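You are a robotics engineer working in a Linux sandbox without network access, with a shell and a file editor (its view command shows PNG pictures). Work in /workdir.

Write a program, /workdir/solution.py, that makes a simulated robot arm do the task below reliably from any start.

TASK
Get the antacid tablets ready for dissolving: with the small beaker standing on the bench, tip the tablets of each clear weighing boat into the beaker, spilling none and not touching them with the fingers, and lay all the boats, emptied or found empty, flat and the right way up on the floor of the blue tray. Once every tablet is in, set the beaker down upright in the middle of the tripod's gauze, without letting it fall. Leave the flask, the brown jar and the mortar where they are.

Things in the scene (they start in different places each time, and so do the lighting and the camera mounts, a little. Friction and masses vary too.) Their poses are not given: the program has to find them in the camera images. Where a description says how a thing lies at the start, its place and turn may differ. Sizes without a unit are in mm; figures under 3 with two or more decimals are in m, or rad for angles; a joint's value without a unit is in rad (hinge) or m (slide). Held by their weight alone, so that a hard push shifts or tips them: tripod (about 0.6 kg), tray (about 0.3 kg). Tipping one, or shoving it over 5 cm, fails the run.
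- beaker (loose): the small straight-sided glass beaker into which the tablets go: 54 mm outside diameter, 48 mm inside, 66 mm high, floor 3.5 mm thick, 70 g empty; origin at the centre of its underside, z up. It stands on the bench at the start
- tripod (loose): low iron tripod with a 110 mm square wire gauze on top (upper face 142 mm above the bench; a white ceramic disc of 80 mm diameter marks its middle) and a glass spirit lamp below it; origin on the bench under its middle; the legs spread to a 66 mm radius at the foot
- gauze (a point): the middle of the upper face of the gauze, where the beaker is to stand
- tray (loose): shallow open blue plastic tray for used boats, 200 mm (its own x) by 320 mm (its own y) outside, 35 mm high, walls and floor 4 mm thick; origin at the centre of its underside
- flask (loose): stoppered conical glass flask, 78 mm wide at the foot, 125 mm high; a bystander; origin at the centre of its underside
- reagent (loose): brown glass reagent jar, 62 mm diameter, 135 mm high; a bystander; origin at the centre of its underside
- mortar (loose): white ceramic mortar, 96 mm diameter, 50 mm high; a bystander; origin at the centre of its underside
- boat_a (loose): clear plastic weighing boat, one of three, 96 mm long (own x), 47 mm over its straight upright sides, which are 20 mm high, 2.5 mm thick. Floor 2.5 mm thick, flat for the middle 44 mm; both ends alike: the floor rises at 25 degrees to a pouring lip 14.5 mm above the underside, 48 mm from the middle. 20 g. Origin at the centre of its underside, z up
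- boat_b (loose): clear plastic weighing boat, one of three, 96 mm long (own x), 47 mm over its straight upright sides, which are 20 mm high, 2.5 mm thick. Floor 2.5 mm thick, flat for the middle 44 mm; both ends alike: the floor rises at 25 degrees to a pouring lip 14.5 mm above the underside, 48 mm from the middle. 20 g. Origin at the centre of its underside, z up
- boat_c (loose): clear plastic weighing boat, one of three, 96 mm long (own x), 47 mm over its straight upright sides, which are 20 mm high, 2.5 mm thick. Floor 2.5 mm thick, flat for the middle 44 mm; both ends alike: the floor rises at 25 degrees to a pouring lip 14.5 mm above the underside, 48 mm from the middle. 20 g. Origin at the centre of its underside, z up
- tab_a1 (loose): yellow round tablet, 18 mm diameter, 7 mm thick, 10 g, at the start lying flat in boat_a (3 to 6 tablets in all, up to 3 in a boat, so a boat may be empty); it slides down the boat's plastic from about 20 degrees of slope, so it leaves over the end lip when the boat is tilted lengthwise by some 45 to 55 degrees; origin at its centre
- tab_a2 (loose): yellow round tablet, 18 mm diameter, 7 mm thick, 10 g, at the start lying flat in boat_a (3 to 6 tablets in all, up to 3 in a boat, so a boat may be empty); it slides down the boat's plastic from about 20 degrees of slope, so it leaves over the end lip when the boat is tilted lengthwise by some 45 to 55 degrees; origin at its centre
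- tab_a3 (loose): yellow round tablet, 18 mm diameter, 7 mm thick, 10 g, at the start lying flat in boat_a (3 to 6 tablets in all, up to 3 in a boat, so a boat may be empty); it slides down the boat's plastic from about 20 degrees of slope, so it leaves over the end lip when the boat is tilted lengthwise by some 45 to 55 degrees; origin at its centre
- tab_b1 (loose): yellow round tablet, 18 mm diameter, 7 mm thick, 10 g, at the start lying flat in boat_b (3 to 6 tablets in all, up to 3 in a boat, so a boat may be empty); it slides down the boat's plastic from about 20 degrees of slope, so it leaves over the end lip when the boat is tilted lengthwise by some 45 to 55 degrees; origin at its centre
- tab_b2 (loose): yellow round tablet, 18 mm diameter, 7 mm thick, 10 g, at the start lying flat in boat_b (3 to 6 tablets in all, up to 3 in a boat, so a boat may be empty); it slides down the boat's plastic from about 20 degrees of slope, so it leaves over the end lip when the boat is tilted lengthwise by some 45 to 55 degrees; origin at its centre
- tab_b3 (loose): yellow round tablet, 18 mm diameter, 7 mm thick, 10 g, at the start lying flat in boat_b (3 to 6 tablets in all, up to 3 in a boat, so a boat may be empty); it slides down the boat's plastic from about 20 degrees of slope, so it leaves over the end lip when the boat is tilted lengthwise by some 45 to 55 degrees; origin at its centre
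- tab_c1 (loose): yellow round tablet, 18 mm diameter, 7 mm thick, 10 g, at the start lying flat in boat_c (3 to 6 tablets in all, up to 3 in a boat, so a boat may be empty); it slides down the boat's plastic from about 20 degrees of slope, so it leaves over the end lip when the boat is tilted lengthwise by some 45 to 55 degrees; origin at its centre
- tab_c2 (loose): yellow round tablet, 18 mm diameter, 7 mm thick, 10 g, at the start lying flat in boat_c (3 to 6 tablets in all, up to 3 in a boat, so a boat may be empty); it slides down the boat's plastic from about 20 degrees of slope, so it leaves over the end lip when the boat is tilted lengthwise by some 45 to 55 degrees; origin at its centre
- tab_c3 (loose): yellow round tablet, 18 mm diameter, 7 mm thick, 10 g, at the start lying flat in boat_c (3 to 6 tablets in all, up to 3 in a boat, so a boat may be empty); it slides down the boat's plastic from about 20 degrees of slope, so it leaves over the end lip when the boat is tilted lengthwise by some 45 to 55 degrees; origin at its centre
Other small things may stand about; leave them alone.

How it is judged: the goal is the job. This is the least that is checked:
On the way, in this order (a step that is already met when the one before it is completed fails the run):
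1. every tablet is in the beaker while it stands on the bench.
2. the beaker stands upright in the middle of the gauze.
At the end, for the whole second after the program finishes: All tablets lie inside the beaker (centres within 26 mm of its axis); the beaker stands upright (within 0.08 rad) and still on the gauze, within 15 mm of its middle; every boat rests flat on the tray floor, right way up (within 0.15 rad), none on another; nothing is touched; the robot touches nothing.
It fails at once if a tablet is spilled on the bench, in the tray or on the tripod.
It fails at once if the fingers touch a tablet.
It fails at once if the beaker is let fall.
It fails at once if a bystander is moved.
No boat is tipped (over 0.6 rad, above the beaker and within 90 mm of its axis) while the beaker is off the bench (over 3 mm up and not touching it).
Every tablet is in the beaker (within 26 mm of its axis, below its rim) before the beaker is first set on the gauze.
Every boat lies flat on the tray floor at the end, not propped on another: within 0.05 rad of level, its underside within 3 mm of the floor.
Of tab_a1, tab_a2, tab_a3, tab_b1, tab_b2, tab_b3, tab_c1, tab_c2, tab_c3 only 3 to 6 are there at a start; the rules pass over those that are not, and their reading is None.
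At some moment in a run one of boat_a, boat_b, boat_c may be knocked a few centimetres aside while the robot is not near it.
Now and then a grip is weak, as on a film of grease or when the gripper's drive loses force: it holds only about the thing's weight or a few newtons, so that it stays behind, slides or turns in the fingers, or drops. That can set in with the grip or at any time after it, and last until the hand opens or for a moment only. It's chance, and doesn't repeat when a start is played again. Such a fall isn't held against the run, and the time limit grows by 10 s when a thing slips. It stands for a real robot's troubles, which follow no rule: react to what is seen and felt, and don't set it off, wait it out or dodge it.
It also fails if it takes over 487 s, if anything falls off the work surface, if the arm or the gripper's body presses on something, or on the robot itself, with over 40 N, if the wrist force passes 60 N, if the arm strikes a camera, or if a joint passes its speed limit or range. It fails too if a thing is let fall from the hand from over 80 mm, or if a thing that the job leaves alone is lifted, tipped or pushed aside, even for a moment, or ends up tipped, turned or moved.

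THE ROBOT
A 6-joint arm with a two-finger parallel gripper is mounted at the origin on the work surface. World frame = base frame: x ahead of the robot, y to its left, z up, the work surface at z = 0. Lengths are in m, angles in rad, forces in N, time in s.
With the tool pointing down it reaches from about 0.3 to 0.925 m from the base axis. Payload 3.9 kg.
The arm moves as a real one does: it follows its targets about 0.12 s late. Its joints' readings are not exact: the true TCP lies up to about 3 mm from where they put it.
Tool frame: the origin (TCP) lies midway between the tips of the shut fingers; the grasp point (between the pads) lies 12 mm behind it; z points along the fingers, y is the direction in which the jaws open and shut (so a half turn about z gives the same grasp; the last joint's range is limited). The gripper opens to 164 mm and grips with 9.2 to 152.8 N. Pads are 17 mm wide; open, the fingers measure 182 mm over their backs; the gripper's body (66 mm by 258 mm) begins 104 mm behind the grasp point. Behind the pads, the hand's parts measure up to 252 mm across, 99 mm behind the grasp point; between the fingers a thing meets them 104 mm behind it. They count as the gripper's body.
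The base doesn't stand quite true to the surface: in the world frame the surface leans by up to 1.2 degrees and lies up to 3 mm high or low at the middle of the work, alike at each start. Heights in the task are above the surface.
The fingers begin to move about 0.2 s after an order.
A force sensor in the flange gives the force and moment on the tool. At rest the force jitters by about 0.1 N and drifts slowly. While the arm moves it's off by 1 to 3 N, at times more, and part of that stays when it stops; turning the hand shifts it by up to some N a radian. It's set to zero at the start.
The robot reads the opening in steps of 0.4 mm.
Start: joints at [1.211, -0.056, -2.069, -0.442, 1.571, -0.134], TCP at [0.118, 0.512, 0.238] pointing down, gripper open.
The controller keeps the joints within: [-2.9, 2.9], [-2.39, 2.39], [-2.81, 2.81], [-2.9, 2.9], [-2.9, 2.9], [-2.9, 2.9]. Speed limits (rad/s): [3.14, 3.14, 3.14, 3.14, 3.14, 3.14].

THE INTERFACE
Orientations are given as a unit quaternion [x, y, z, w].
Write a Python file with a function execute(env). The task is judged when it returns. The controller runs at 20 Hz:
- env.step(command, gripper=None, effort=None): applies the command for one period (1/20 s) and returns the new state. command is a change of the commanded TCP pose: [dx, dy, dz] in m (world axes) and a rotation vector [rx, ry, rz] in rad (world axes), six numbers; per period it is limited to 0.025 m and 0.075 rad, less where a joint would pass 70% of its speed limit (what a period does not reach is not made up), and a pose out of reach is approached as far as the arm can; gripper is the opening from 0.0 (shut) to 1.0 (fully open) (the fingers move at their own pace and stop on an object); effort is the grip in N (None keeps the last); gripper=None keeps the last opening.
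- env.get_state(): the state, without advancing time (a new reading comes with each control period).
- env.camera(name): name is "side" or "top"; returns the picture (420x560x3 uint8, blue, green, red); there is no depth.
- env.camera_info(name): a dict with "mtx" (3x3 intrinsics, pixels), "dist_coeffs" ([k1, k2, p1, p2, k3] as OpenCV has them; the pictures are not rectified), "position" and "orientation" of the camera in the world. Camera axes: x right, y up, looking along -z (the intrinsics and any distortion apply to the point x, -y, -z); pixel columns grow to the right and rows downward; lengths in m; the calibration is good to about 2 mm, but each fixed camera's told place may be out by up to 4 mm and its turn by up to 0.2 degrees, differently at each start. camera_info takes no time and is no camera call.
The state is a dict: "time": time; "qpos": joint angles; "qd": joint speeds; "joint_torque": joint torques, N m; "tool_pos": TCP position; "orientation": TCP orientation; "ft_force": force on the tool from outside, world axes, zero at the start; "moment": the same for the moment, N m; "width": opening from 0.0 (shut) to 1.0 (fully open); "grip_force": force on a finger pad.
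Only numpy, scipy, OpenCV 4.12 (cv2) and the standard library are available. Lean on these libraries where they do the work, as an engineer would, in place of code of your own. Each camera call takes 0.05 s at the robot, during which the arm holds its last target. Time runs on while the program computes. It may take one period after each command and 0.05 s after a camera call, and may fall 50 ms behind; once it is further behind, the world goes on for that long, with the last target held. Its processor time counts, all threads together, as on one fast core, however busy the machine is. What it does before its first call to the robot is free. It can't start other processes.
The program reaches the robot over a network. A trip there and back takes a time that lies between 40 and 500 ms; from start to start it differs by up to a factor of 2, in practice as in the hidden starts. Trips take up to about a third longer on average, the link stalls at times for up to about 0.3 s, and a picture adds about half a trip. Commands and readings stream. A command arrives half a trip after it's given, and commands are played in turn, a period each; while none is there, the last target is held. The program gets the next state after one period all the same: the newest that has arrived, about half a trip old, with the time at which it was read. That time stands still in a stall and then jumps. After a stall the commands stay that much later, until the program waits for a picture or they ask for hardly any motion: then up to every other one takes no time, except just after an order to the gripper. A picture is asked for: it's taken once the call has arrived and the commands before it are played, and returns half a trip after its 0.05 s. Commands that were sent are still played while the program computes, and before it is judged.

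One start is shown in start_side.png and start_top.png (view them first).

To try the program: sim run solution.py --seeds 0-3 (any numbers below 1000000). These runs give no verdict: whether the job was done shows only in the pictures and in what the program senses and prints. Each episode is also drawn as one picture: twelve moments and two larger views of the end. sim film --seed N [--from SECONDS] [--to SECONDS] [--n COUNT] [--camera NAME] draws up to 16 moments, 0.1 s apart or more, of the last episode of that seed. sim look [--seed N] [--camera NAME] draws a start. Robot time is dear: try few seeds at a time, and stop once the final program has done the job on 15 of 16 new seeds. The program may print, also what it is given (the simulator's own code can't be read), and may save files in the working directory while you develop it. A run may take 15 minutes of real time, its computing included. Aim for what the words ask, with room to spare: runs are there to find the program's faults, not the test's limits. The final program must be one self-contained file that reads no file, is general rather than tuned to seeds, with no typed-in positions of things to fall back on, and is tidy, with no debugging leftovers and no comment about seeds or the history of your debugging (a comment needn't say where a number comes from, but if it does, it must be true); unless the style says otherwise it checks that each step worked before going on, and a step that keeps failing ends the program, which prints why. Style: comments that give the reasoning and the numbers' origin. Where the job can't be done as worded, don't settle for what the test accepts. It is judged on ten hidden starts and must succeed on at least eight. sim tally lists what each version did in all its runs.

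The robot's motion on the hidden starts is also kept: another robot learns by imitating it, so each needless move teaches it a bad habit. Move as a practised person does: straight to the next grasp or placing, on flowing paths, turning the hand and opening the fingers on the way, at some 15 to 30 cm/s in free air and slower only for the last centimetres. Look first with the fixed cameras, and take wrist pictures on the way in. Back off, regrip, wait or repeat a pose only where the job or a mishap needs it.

View /workdir/start_side.png

View /workdir/start_top.png

```bash
cd /workdir; ls -la; sim --help; sim run --help; sim look --help; sim film --help; nproc; python3 -c "import cv2,scipy,numpy;print(cv2.__version__,scipy.__version__,numpy.__version__)"
```

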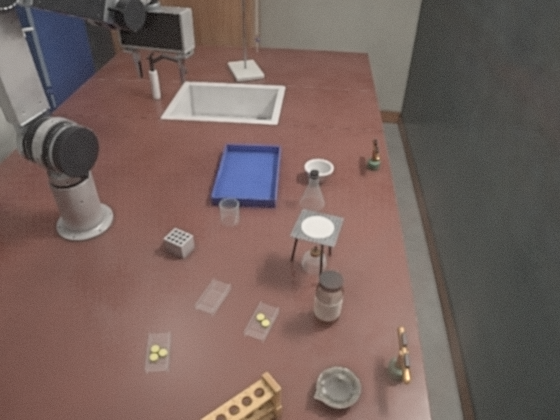

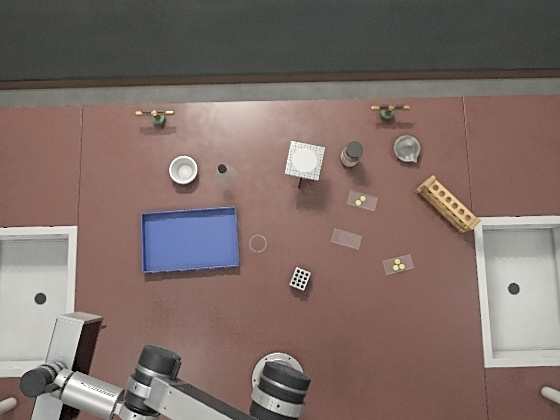

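```text
total 632
drwxr-xr-x  3 agent agent   4096 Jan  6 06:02 .
drwxr-xr-x 23 root  root    4096 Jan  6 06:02 ..
drwxr-xr-x  2 agent agent   4096 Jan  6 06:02 pics
-rw-r--r--  1 agent agent 323823 Jan  1  1970 start_side.png
-rw-r--r--  1 agent agent 306946 Jan  1  1970 start_top.png
usage: sim [-h] {run,look,film,tally} ...

positional arguments:
  {run,look,film,tally}

options:
  -h, --help            show this help message and exit
usage: sim run [-h] [--seeds SEEDS] [--film] program

positional arguments:
  program

options:
  -h, --help     show this help message and exit
  --seeds SEEDS
  --film
usage: sim look [-h] [--seed SEED] [--camera CAMERA]

options:
  -h, --help       show this help message and exit
  --seed SEED
  --camera CAMERA
usage: sim film [-h] [--seed SEED] [--from START] [--to STOP] [--n N]
                [--camera CAMERA]

options:
  -h, --help       show this help message and exit
  --seed SEED
  --from START
  --to STOP
  --n N
  --camera CAMERA
4
4.12.0 1.16.1 2.3.5
```

```bash
cd /workdir; for s in 0 1 2; do sim look --seed $s; done; sim look --seed 3 --camera top; ls -la pics; sim tally
```

```text
picture: /workdir/pics/look_1.png
picture: /workdir/pics/look_2.png
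picture: /workdir/pics/look_3.png
picture: /workdir/pics/look_4.png
total 1260
drwxr-xr-x 2 agent agent   4096 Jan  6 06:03 .
drwxr-xr-x 3 agent agent   4096 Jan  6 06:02 ..
-rw-r--r-- 1 agent agent 326409 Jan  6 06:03 look_1.png
-rw-r--r-- 1 agent agent 321663 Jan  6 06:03 look_2.png
-rw-r--r-- 1 agent agent 325920 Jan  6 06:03 look_3.png
-rw-r--r-- 1 agent agent 303059 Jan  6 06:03 look_4.png
no runs yet
```

```bash
cd /workdir; mkdir -p data; cat > grab.py <<'E'
import numpy as np, pickle, os, time
def execute(env):
    d={'state':env.get_state()}
    for n in ('top','side'):
        d[n+'_info']=env.camera_info(n)
        d[n]=[env.camera(n) for _ in range(4)]
    d['state2']=env.get_state()
    k=len(os.listdir('/workdir/data'))
    pickle.dump(d,open('/workdir/data/g_%.4f.pkl'%d['top_info']['position'][0],'wb'))
    print(d['state'],d['state2']['time'],d['top_info'],d['side_info'])
E
sim run grab.py --seeds 0-1; ls data pics
```

```text
seed 0: ran (6.52 s)
  peaks (forces smoothed over 0.04 s; joint_speed as a share of its limit): {'wrist_N': 0.03, 'joint_speed': 0.0}
  printed:
    {'time': 0.0, 'qpos': array([ 1.2107685 , -0.05625039, -2.06949492, -0.44136977,  1.57079102,
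           -0.13426325]), 'qd': array([ 0.00158151, -0.00126716, -0.00272539, -0.00044628, -0.00241363,
            0.00033142]), 'joint_torque': array([ 5.86628140e-01, -3.17464150e+01,  2.94904350e+01, -7.79237728e+00,
            6.29444088e-02,  1.80732048e-03]), 'tool_pos': array([0.11743131, 0.5112991 , 0.23805407]), 'orientation': array([ 7.82256749e-01,  6.22955927e-01, -4.61611092e-04,  2.78699956e-04]), 'ft_force': array([0., 0., 0.]), 'moment': array([-3.17251912e-05, -4.46383576e-04,  2.70022067e-04]), 'grip_force': 0.0, 'width': 0.9996952334511763} 5.0167 {'mtx': array([[491.56726304,   0.        , 277.41762207],
           [  0.        , 491.56726304, 202.71320763],
           [  0.        ,   0.        ,   1.        ]]), 'dist_coeffs': array([-0.02079474,  0.        ,  0.        ,  0.        ,  0.        ]), 'position': array([ 0.29917958, -0.0208244 ,  1.63834676]), 'orientation': array([-0.0642378 ,  0.06625286,  0.70609578, -0.70207749])} {'mtx': array([[432.95943265,   0.        , 276.46582467],
           [  0.        , 432.95943265, 208.98622725],
           [  0.        ,   0.        ,   1.        ]]), 'dist_coeffs': array([-0.12539901,  0.        ,  0.        ,  0.        ,  0.        ]), 'position': array([ 0.63869362, -0.89907872,  0.8320259 ]), 'orientation': array([0.42567971, 0.00426271, 0.04287254, 0.90384764])}
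seed 1: ran (7.69 s)
  peaks (forces smoothed over 0.04 s; joint_speed as a share of its limit): {'wrist_N': 0.03, 'joint_speed': 0.0}
  printed:
    {'time': 0.0, 'qpos': array([ 1.21079792, -0.05622343, -2.06953594, -0.44139906,  1.57079933,
           -0.13418544]), 'qd': array([-2.42063898e-04,  1.83308394e-05, -2.33645557e-03,  5.41483616e-04,
            2.66081983e-03,  2.63235970e-03]), 'joint_torque': array([ 5.87525871e-01, -3.17518435e+01,  2.94924840e+01, -7.79176249e+00,
            6.75190424e-02,  4.00651412e-03]), 'tool_pos': array([0.11741009, 0.51129335, 0.23802426]), 'orientation': array([ 7.82271816e-01,  6.22936990e-01, -4.80341673e-04,  2.85078645e-04]), 'ft_force': array([0., 0., 0.]), 'moment': array([0.00517384, 0.00344903, 0.00194956]), 'grip_force': 0.0, 'width': 0.9996952334511763} 6.1417 {'mtx': array([[491.56726304,   0.        , 277.41762207],
           [  0.        , 491.56726304, 202.71320763],
           [  0.        ,   0.        ,   1.        ]]), 'dist_coeffs': array([-0.02079474,  0.        ,  0.        ,  0.        ,  0.        ]), 'position': array([ 0.28278386, -0.01129036,  1.66130058]), 'orientation': array([-0.06692533,  0.06702873,  0.71108532, -0.69669636])} {'mtx': array([[432.95943265,   0.        , 276.46582467],
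           [  0.        , 432.95943265, 208.98622725],
           [  0.        ,   0.        ,   1.        ]]), 'dist_coeffs': array([-0.12539901,  0.        ,  0.        ,  0.        ,  0.        ]), 'position': array([ 0.63753372, -0.88417989,  0.84723618]), 'orientation': array([0.41993221, 0.01273393, 0.02685307, 0.90706874])}
2 run
data:
g_0.2828.pkl
g_0.2992.pkl

pics:
look_1.png
look_2.png
look_3.png
look_4.png
```

```bash
cd /workdir; cat > v.py <<'E'
import pickle,cv2,numpy as np,glob
for i,f in enumerate(sorted(glob.glob('data/g_*'))):
    d=pickle.load(open(f,'rb'))
    for n in ('top','side'):
        a=np.array(d[n]).astype(float); print(n,a.std(0,ddof=1).mean())
    t=np.mean(d['top'],0).astype(np.uint8)[90:330,110:470]; s=np.mean(d['side'],0).astype(np.uint8)[130:420,100:460]
    cv2.imwrite(f'pics/v{i}.png',np.vstack([cv2.resize(t,None,fx=3,fy=3,interpolation=cv2.INTER_CUBIC),cv2.resize(s,None,fx=3,fy=3,interpolation=cv2.INTER_CUBIC)]))
E
python3 v.py
```

View /workdir/pics/v0.png

View /workdir/pics/v1.png

```text
top 1.6781930701273062
side 2.2155526693782672
top 1.759512343087049
side 2.5207775291419043
```

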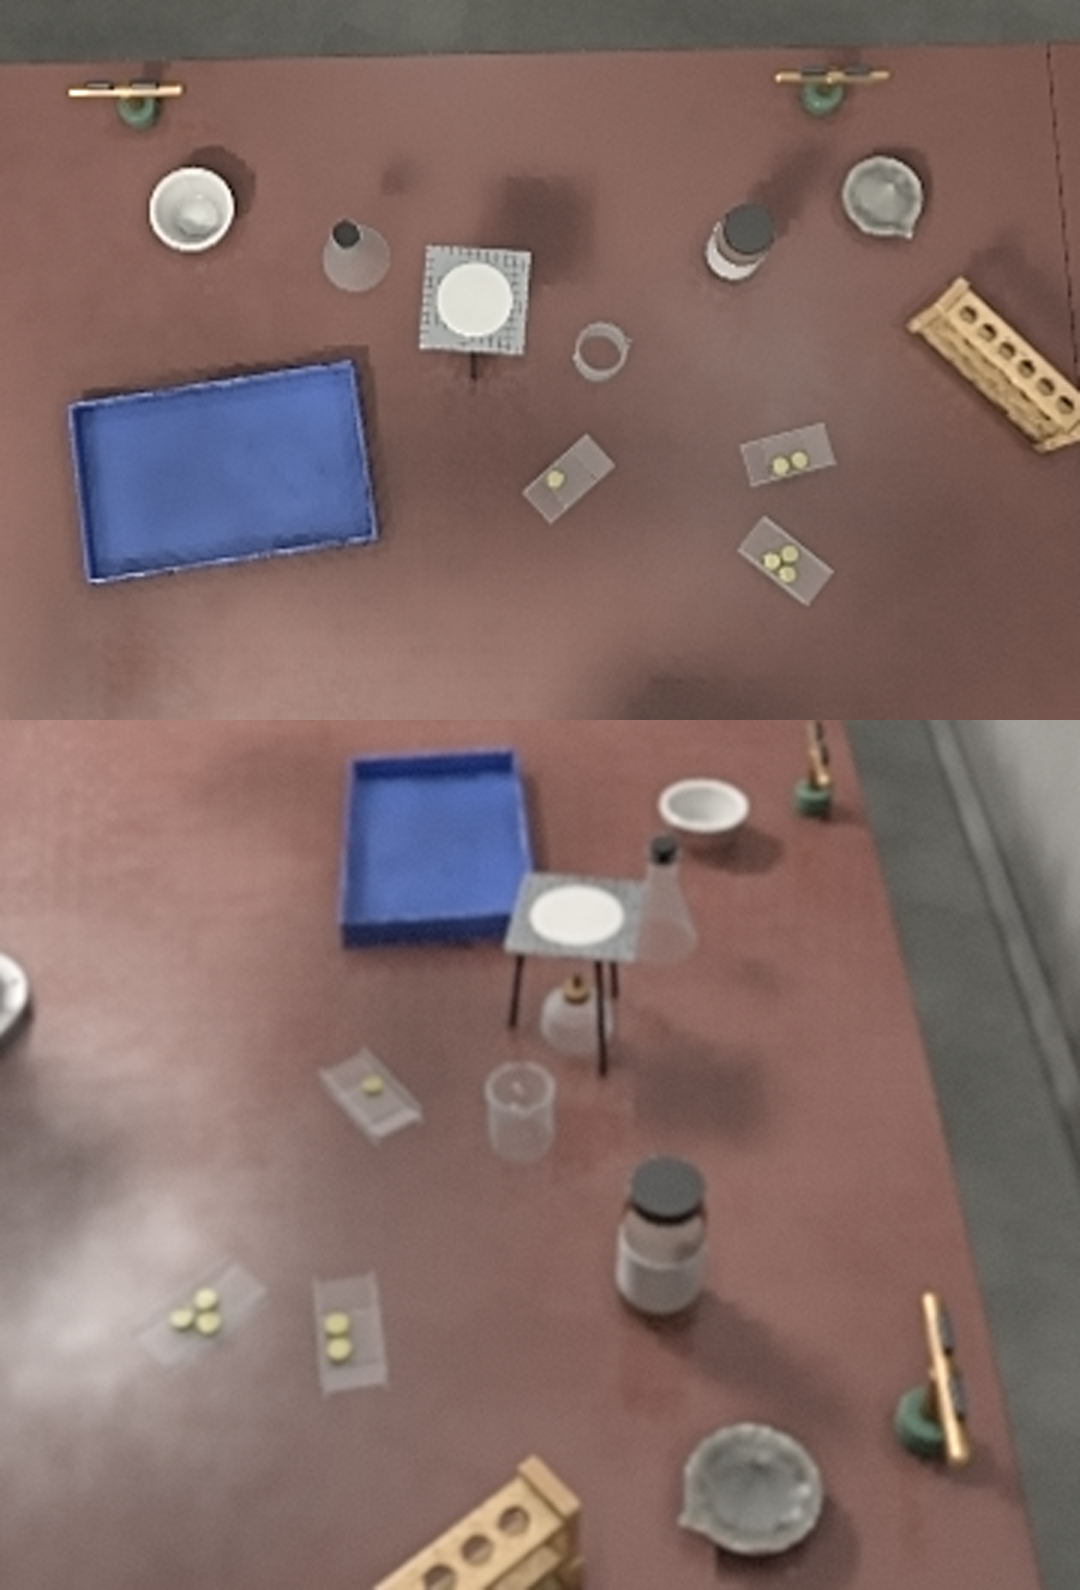

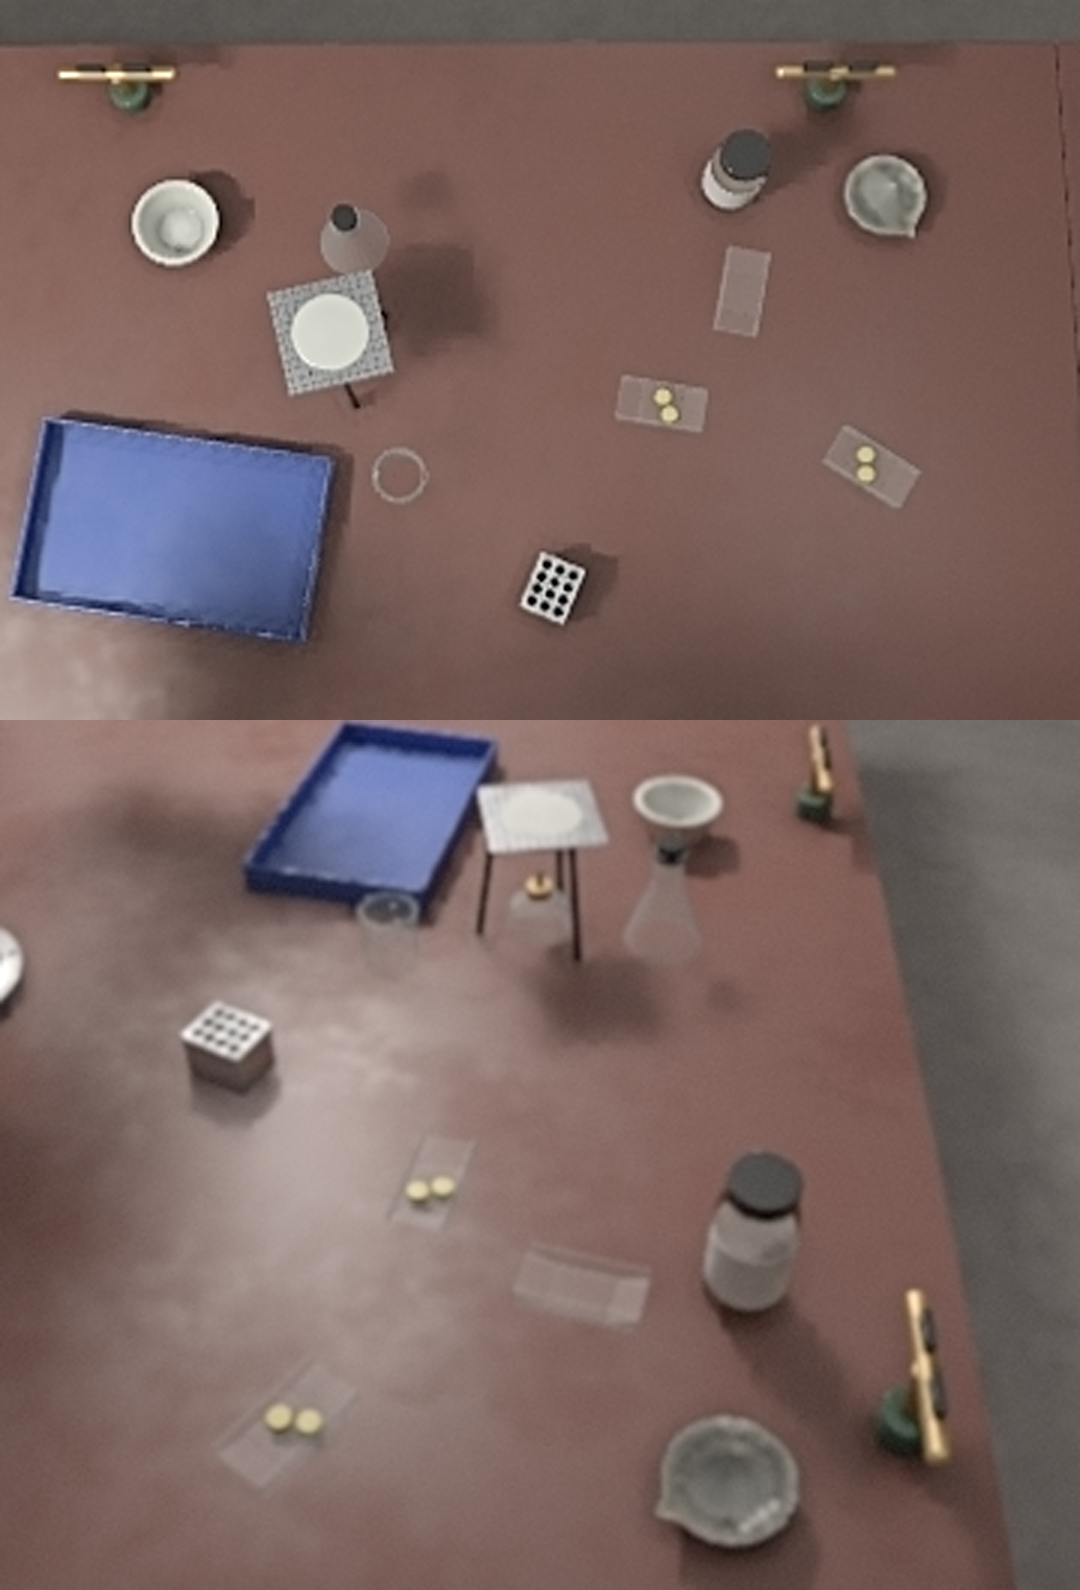

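```bash
cd /workdir; rm -rf data/*; cat > grab.py <<'E'
import numpy as np, pickle, os, time
def execute(env):
    d={'state':env.get_state()}
    for n in ('top','side'):
        d[n+'_info']=env.camera_info(n)
        d[n]=[env.camera(n) for _ in range(2 if n=='top' else 1)]
    k=len(os.listdir('/workdir/data'))
    pickle.dump(d,open('/workdir/data/g_%02d.pkl'%k,'wb'))
E
for s in $(seq 0 15); do sim run grab.py --seeds $s | head -1; done; ls data
cat > v.py <<'E'
import pickle,cv2,numpy as np,glob
T=[]
for i,f in enumerate(sorted(glob.glob('data/g_*'))):
    d=pickle.load(open(f,'rb'))
    t=np.mean(d['top'],0).astype(np.uint8)[90:330,100:480]
    t=cv2.resize(t,None,fx=1.8,fy=1.8,interpolation=cv2.INTER_CUBIC); cv2.putText(t,str(i),(5,20),0,.7,(255,255,255),2);T.append(t)
for k in range(2):
    cv2.imwrite(f'pics/v{k}.png',np.vstack([np.hstack(T[8*k+2*r:8*k+2*r+2]) for r in range(4)]))
E
python3 v.py
```

View /workdir/pics/v0.png

View /workdir/pics/v1.png

```text
seed 0: ran (3.26 s)
seed 1: ran (3.71 s)
seed 2: ran (3.13 s)
seed 3: ran (3.0 s)
seed 4: ran (3.75 s)
seed 5: ran (3.15 s)
seed 6: ran (3.73 s)
seed 7: ran (2.98 s)
seed 8: ran (3.09 s)
seed 9: ran (3.72 s)
seed 10: ran (3.76 s)
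seed 11: ran (3.11 s)
seed 12: ran (3.23 s)
seed 13: ran (3.73 s)
seed 14: ran (3.19 s)
seed 15: ran (3.75 s)
g_00.pkl
g_01.pkl
g_02.pkl
g_03.pkl
g_04.pkl
g_05.pkl
g_06.pkl
g_07.pkl
g_08.pkl
g_09.pkl
g_10.pkl
g_11.pkl
g_12.pkl
g_13.pkl
g_14.pkl
g_15.pkl
```

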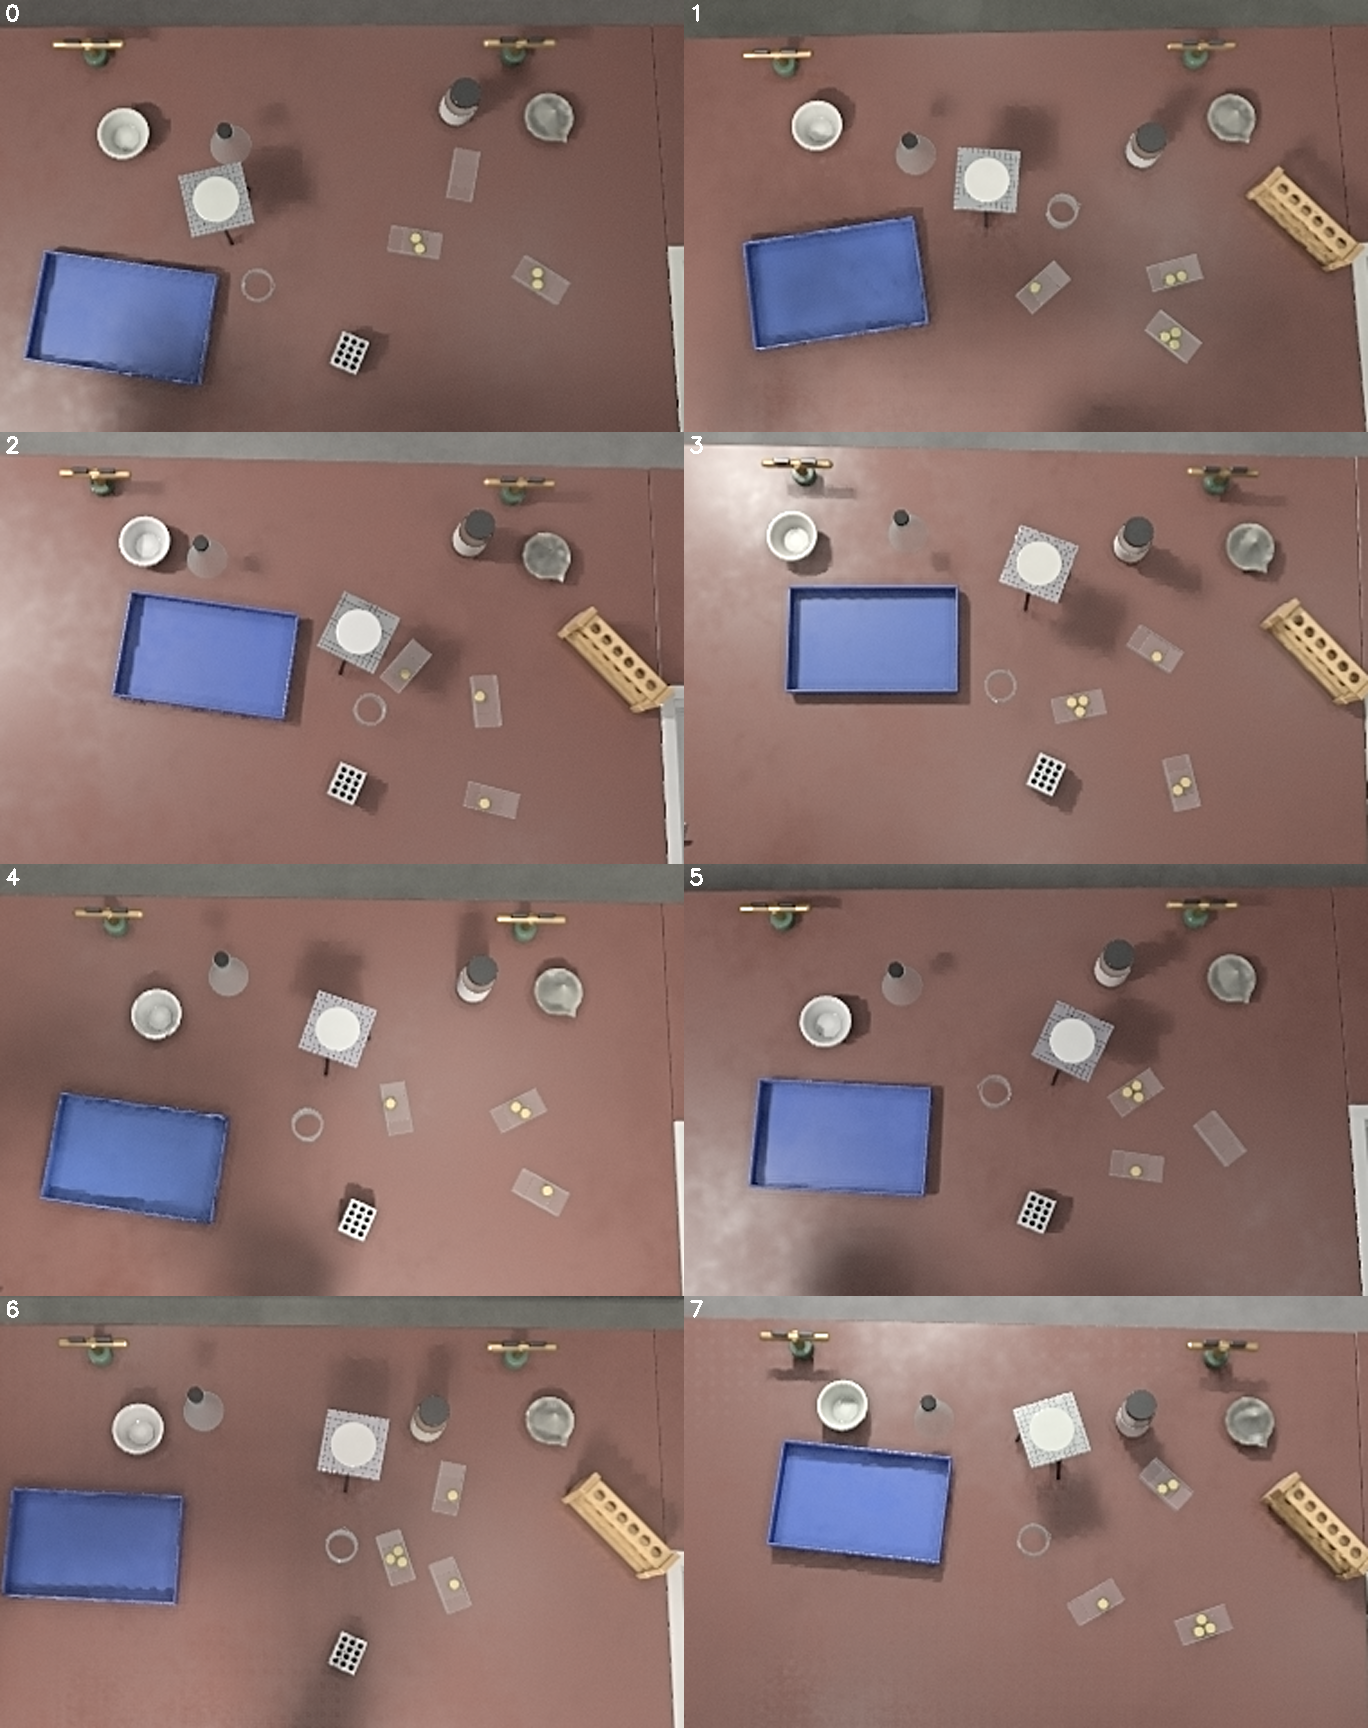

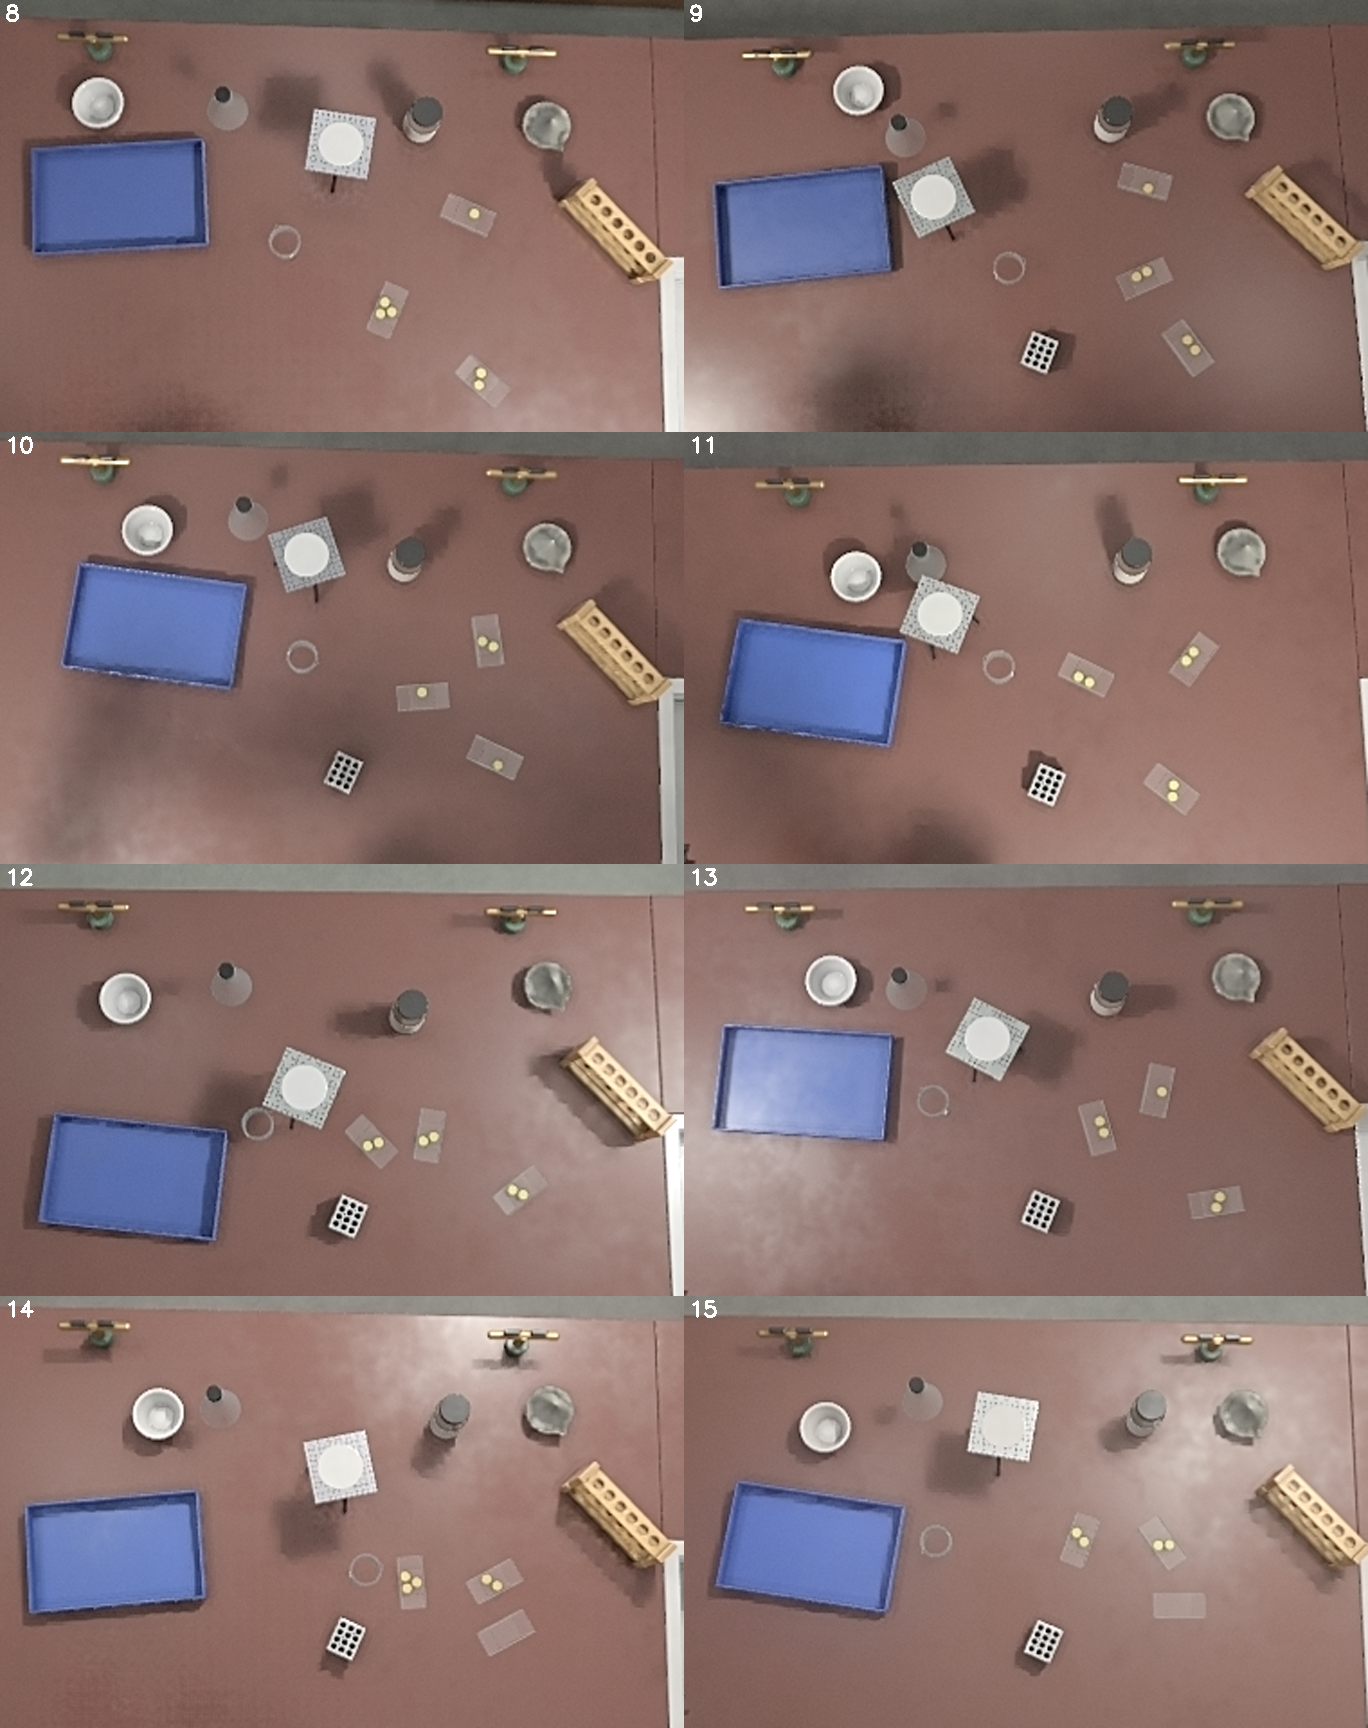

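```bash
cd /workdir; cat > probe.py <<'E'
import numpy as np, pickle
from scipy.spatial.transform import Rotation as R
def down(yaw,pitch=0):
    # tool x along yaw
    return R.from_euler('z',yaw)*R.from_euler('x',np.pi)*R.from_euler('y',pitch)
def execute(env):
    s=env.get_state(); log=[]; pics=[]; touch=[]
    P=[s['tool_pos'].copy(),R.from_quat(s['orientation'])]
    def step(c,g=None):
        s=env.step(c,gripper=g); s=dict(s); s['cp']=P[0].copy(); s['cq']=P[1].as_quat(); log.append(s); return s
    def go(p,r,g=None,v=.25):
        p0,r0=P; p=np.array(p,float); rv=(r*r0.inv()).as_rotvec()
        n=int(max(np.linalg.norm(p-p0)/v,np.linalg.norm(rv)/.8,.3)*20*1.5)
        for i in range(1,n+1):
            u=.5-.5*np.cos(np.pi*i/n); pn=p0+(p-p0)*u; rn=R.from_rotvec(rv*u)*r0
            c=np.r_[pn-P[0],(rn*P[1].inv()).as_rotvec()]; P[0],P[1]=pn,rn; step(c,g)
    def wait(n):
        for _ in range(n): s=step(np.zeros(6))
        return s
    def pic():
        s=wait(10); pics.append((s,env.camera('top'),env.camera('side')))
    def probe(x,y,yaw):
        go([x,y,.15],down(yaw),0); go([x,y,.02],down(yaw)); wait(12); f0=np.mean([l['ft_force'][2] for l in log[-4:]])
        k=len(log)
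        for i in range(200):
            P[0]=P[0]+[0,0,-.0003]; s=step([0,0,-.0003,0,0,0])
            if s['ft_force'][2]-f0>4: break
        wait(6)
        print(x,y,[(round(l['cp'][2]*1e3,1),round(l['tool_pos'][2]*1e3,2),round(l['ft_force'][2]-f0,1)) for l in log[-16:]])
        go([x,y,.15],down(yaw))
    go([.35,.3,.25],down(1.57),.4)
    probe(.35,.3,1.57)
    probe(.38,0,1.0)
    probe(.55,-.1,0.0)
    go([.55,-.1,.3],down(0),.4); 
    go([.55,-.45,.45],down(0,0),.4); pic()
    go([.55,-.45,.45],down(-1.57,0),.4); pic()
    go([.55,-.45,.45],down(-1.57,.8),1.); pic()
    go([.45,-.45,.2],down(0,0),0)
    probe(.33,-.47,0)
    go([.5,-.1,.25],down(0,-.6),.4)
    go([.5,0,.25],down(1.57,.5),.4); pic()
    go([.5,0,.25],down(1.57,-.5),.4); pic()
    go([.7,-.35,.25],down(0,0),0)
    probe(.70,-.33,0)
    pickle.dump((log,pics,env.camera_info('top'),env.camera_info('side')),open('/workdir/probe.pkl','wb'))
E
cat > cam.py <<'E'
import numpy as np, cv2, pickle
from scipy.spatial.transform import Rotation as R
class Cam:
    def __init__(s,i):
        s.K=i['mtx'];s.d=i['dist_coeffs'];s.p=np.array(i['position']);s.R=R.from_quat(i['orientation']).as_matrix()@np.diag([1,-1,-1.])
    def proj(s,X):
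        X=np.asarray(X,float);c=(X-s.p)@s.R;x=c[...,:2]/c[...,2:];r=(x**2).sum(-1,keepdims=True)
        return x*(1+s.d[0]*r)*s.K[0,0]+s.K[:2,2]
    def ray(s,uv):
        x=cv2.undistortPoints(np.array(uv,float).reshape(-1,1,2),s.K,s.d).reshape(-1,2)
        return np.c_[x,np.ones(len(x))]@s.R.T
    def back(s,uv,z=0):
        r=s.ray(uv);return s.p+r*((z-s.p[2])/r[:,2:])
def load(k): return pickle.load(open('data/g_%02d.pkl'%k,'rb'))
E
python3 -c "
from cam import *
d=load(8);c=Cam(d['top_info']);im=d['top'][0].copy()
for p in [(.35,.3),(.38,0),(.55,-.1),(.33,-.47),(.7,-.33),(0,0)]:
    u=c.proj([*p,0]);cv2.circle(im,tuple(u.astype(int)),3,(0,255,0))
cv2.imwrite('pics/a.png',cv2.resize(im,None,fx=2,fy=2))"
```

View /workdir/pics/a.png

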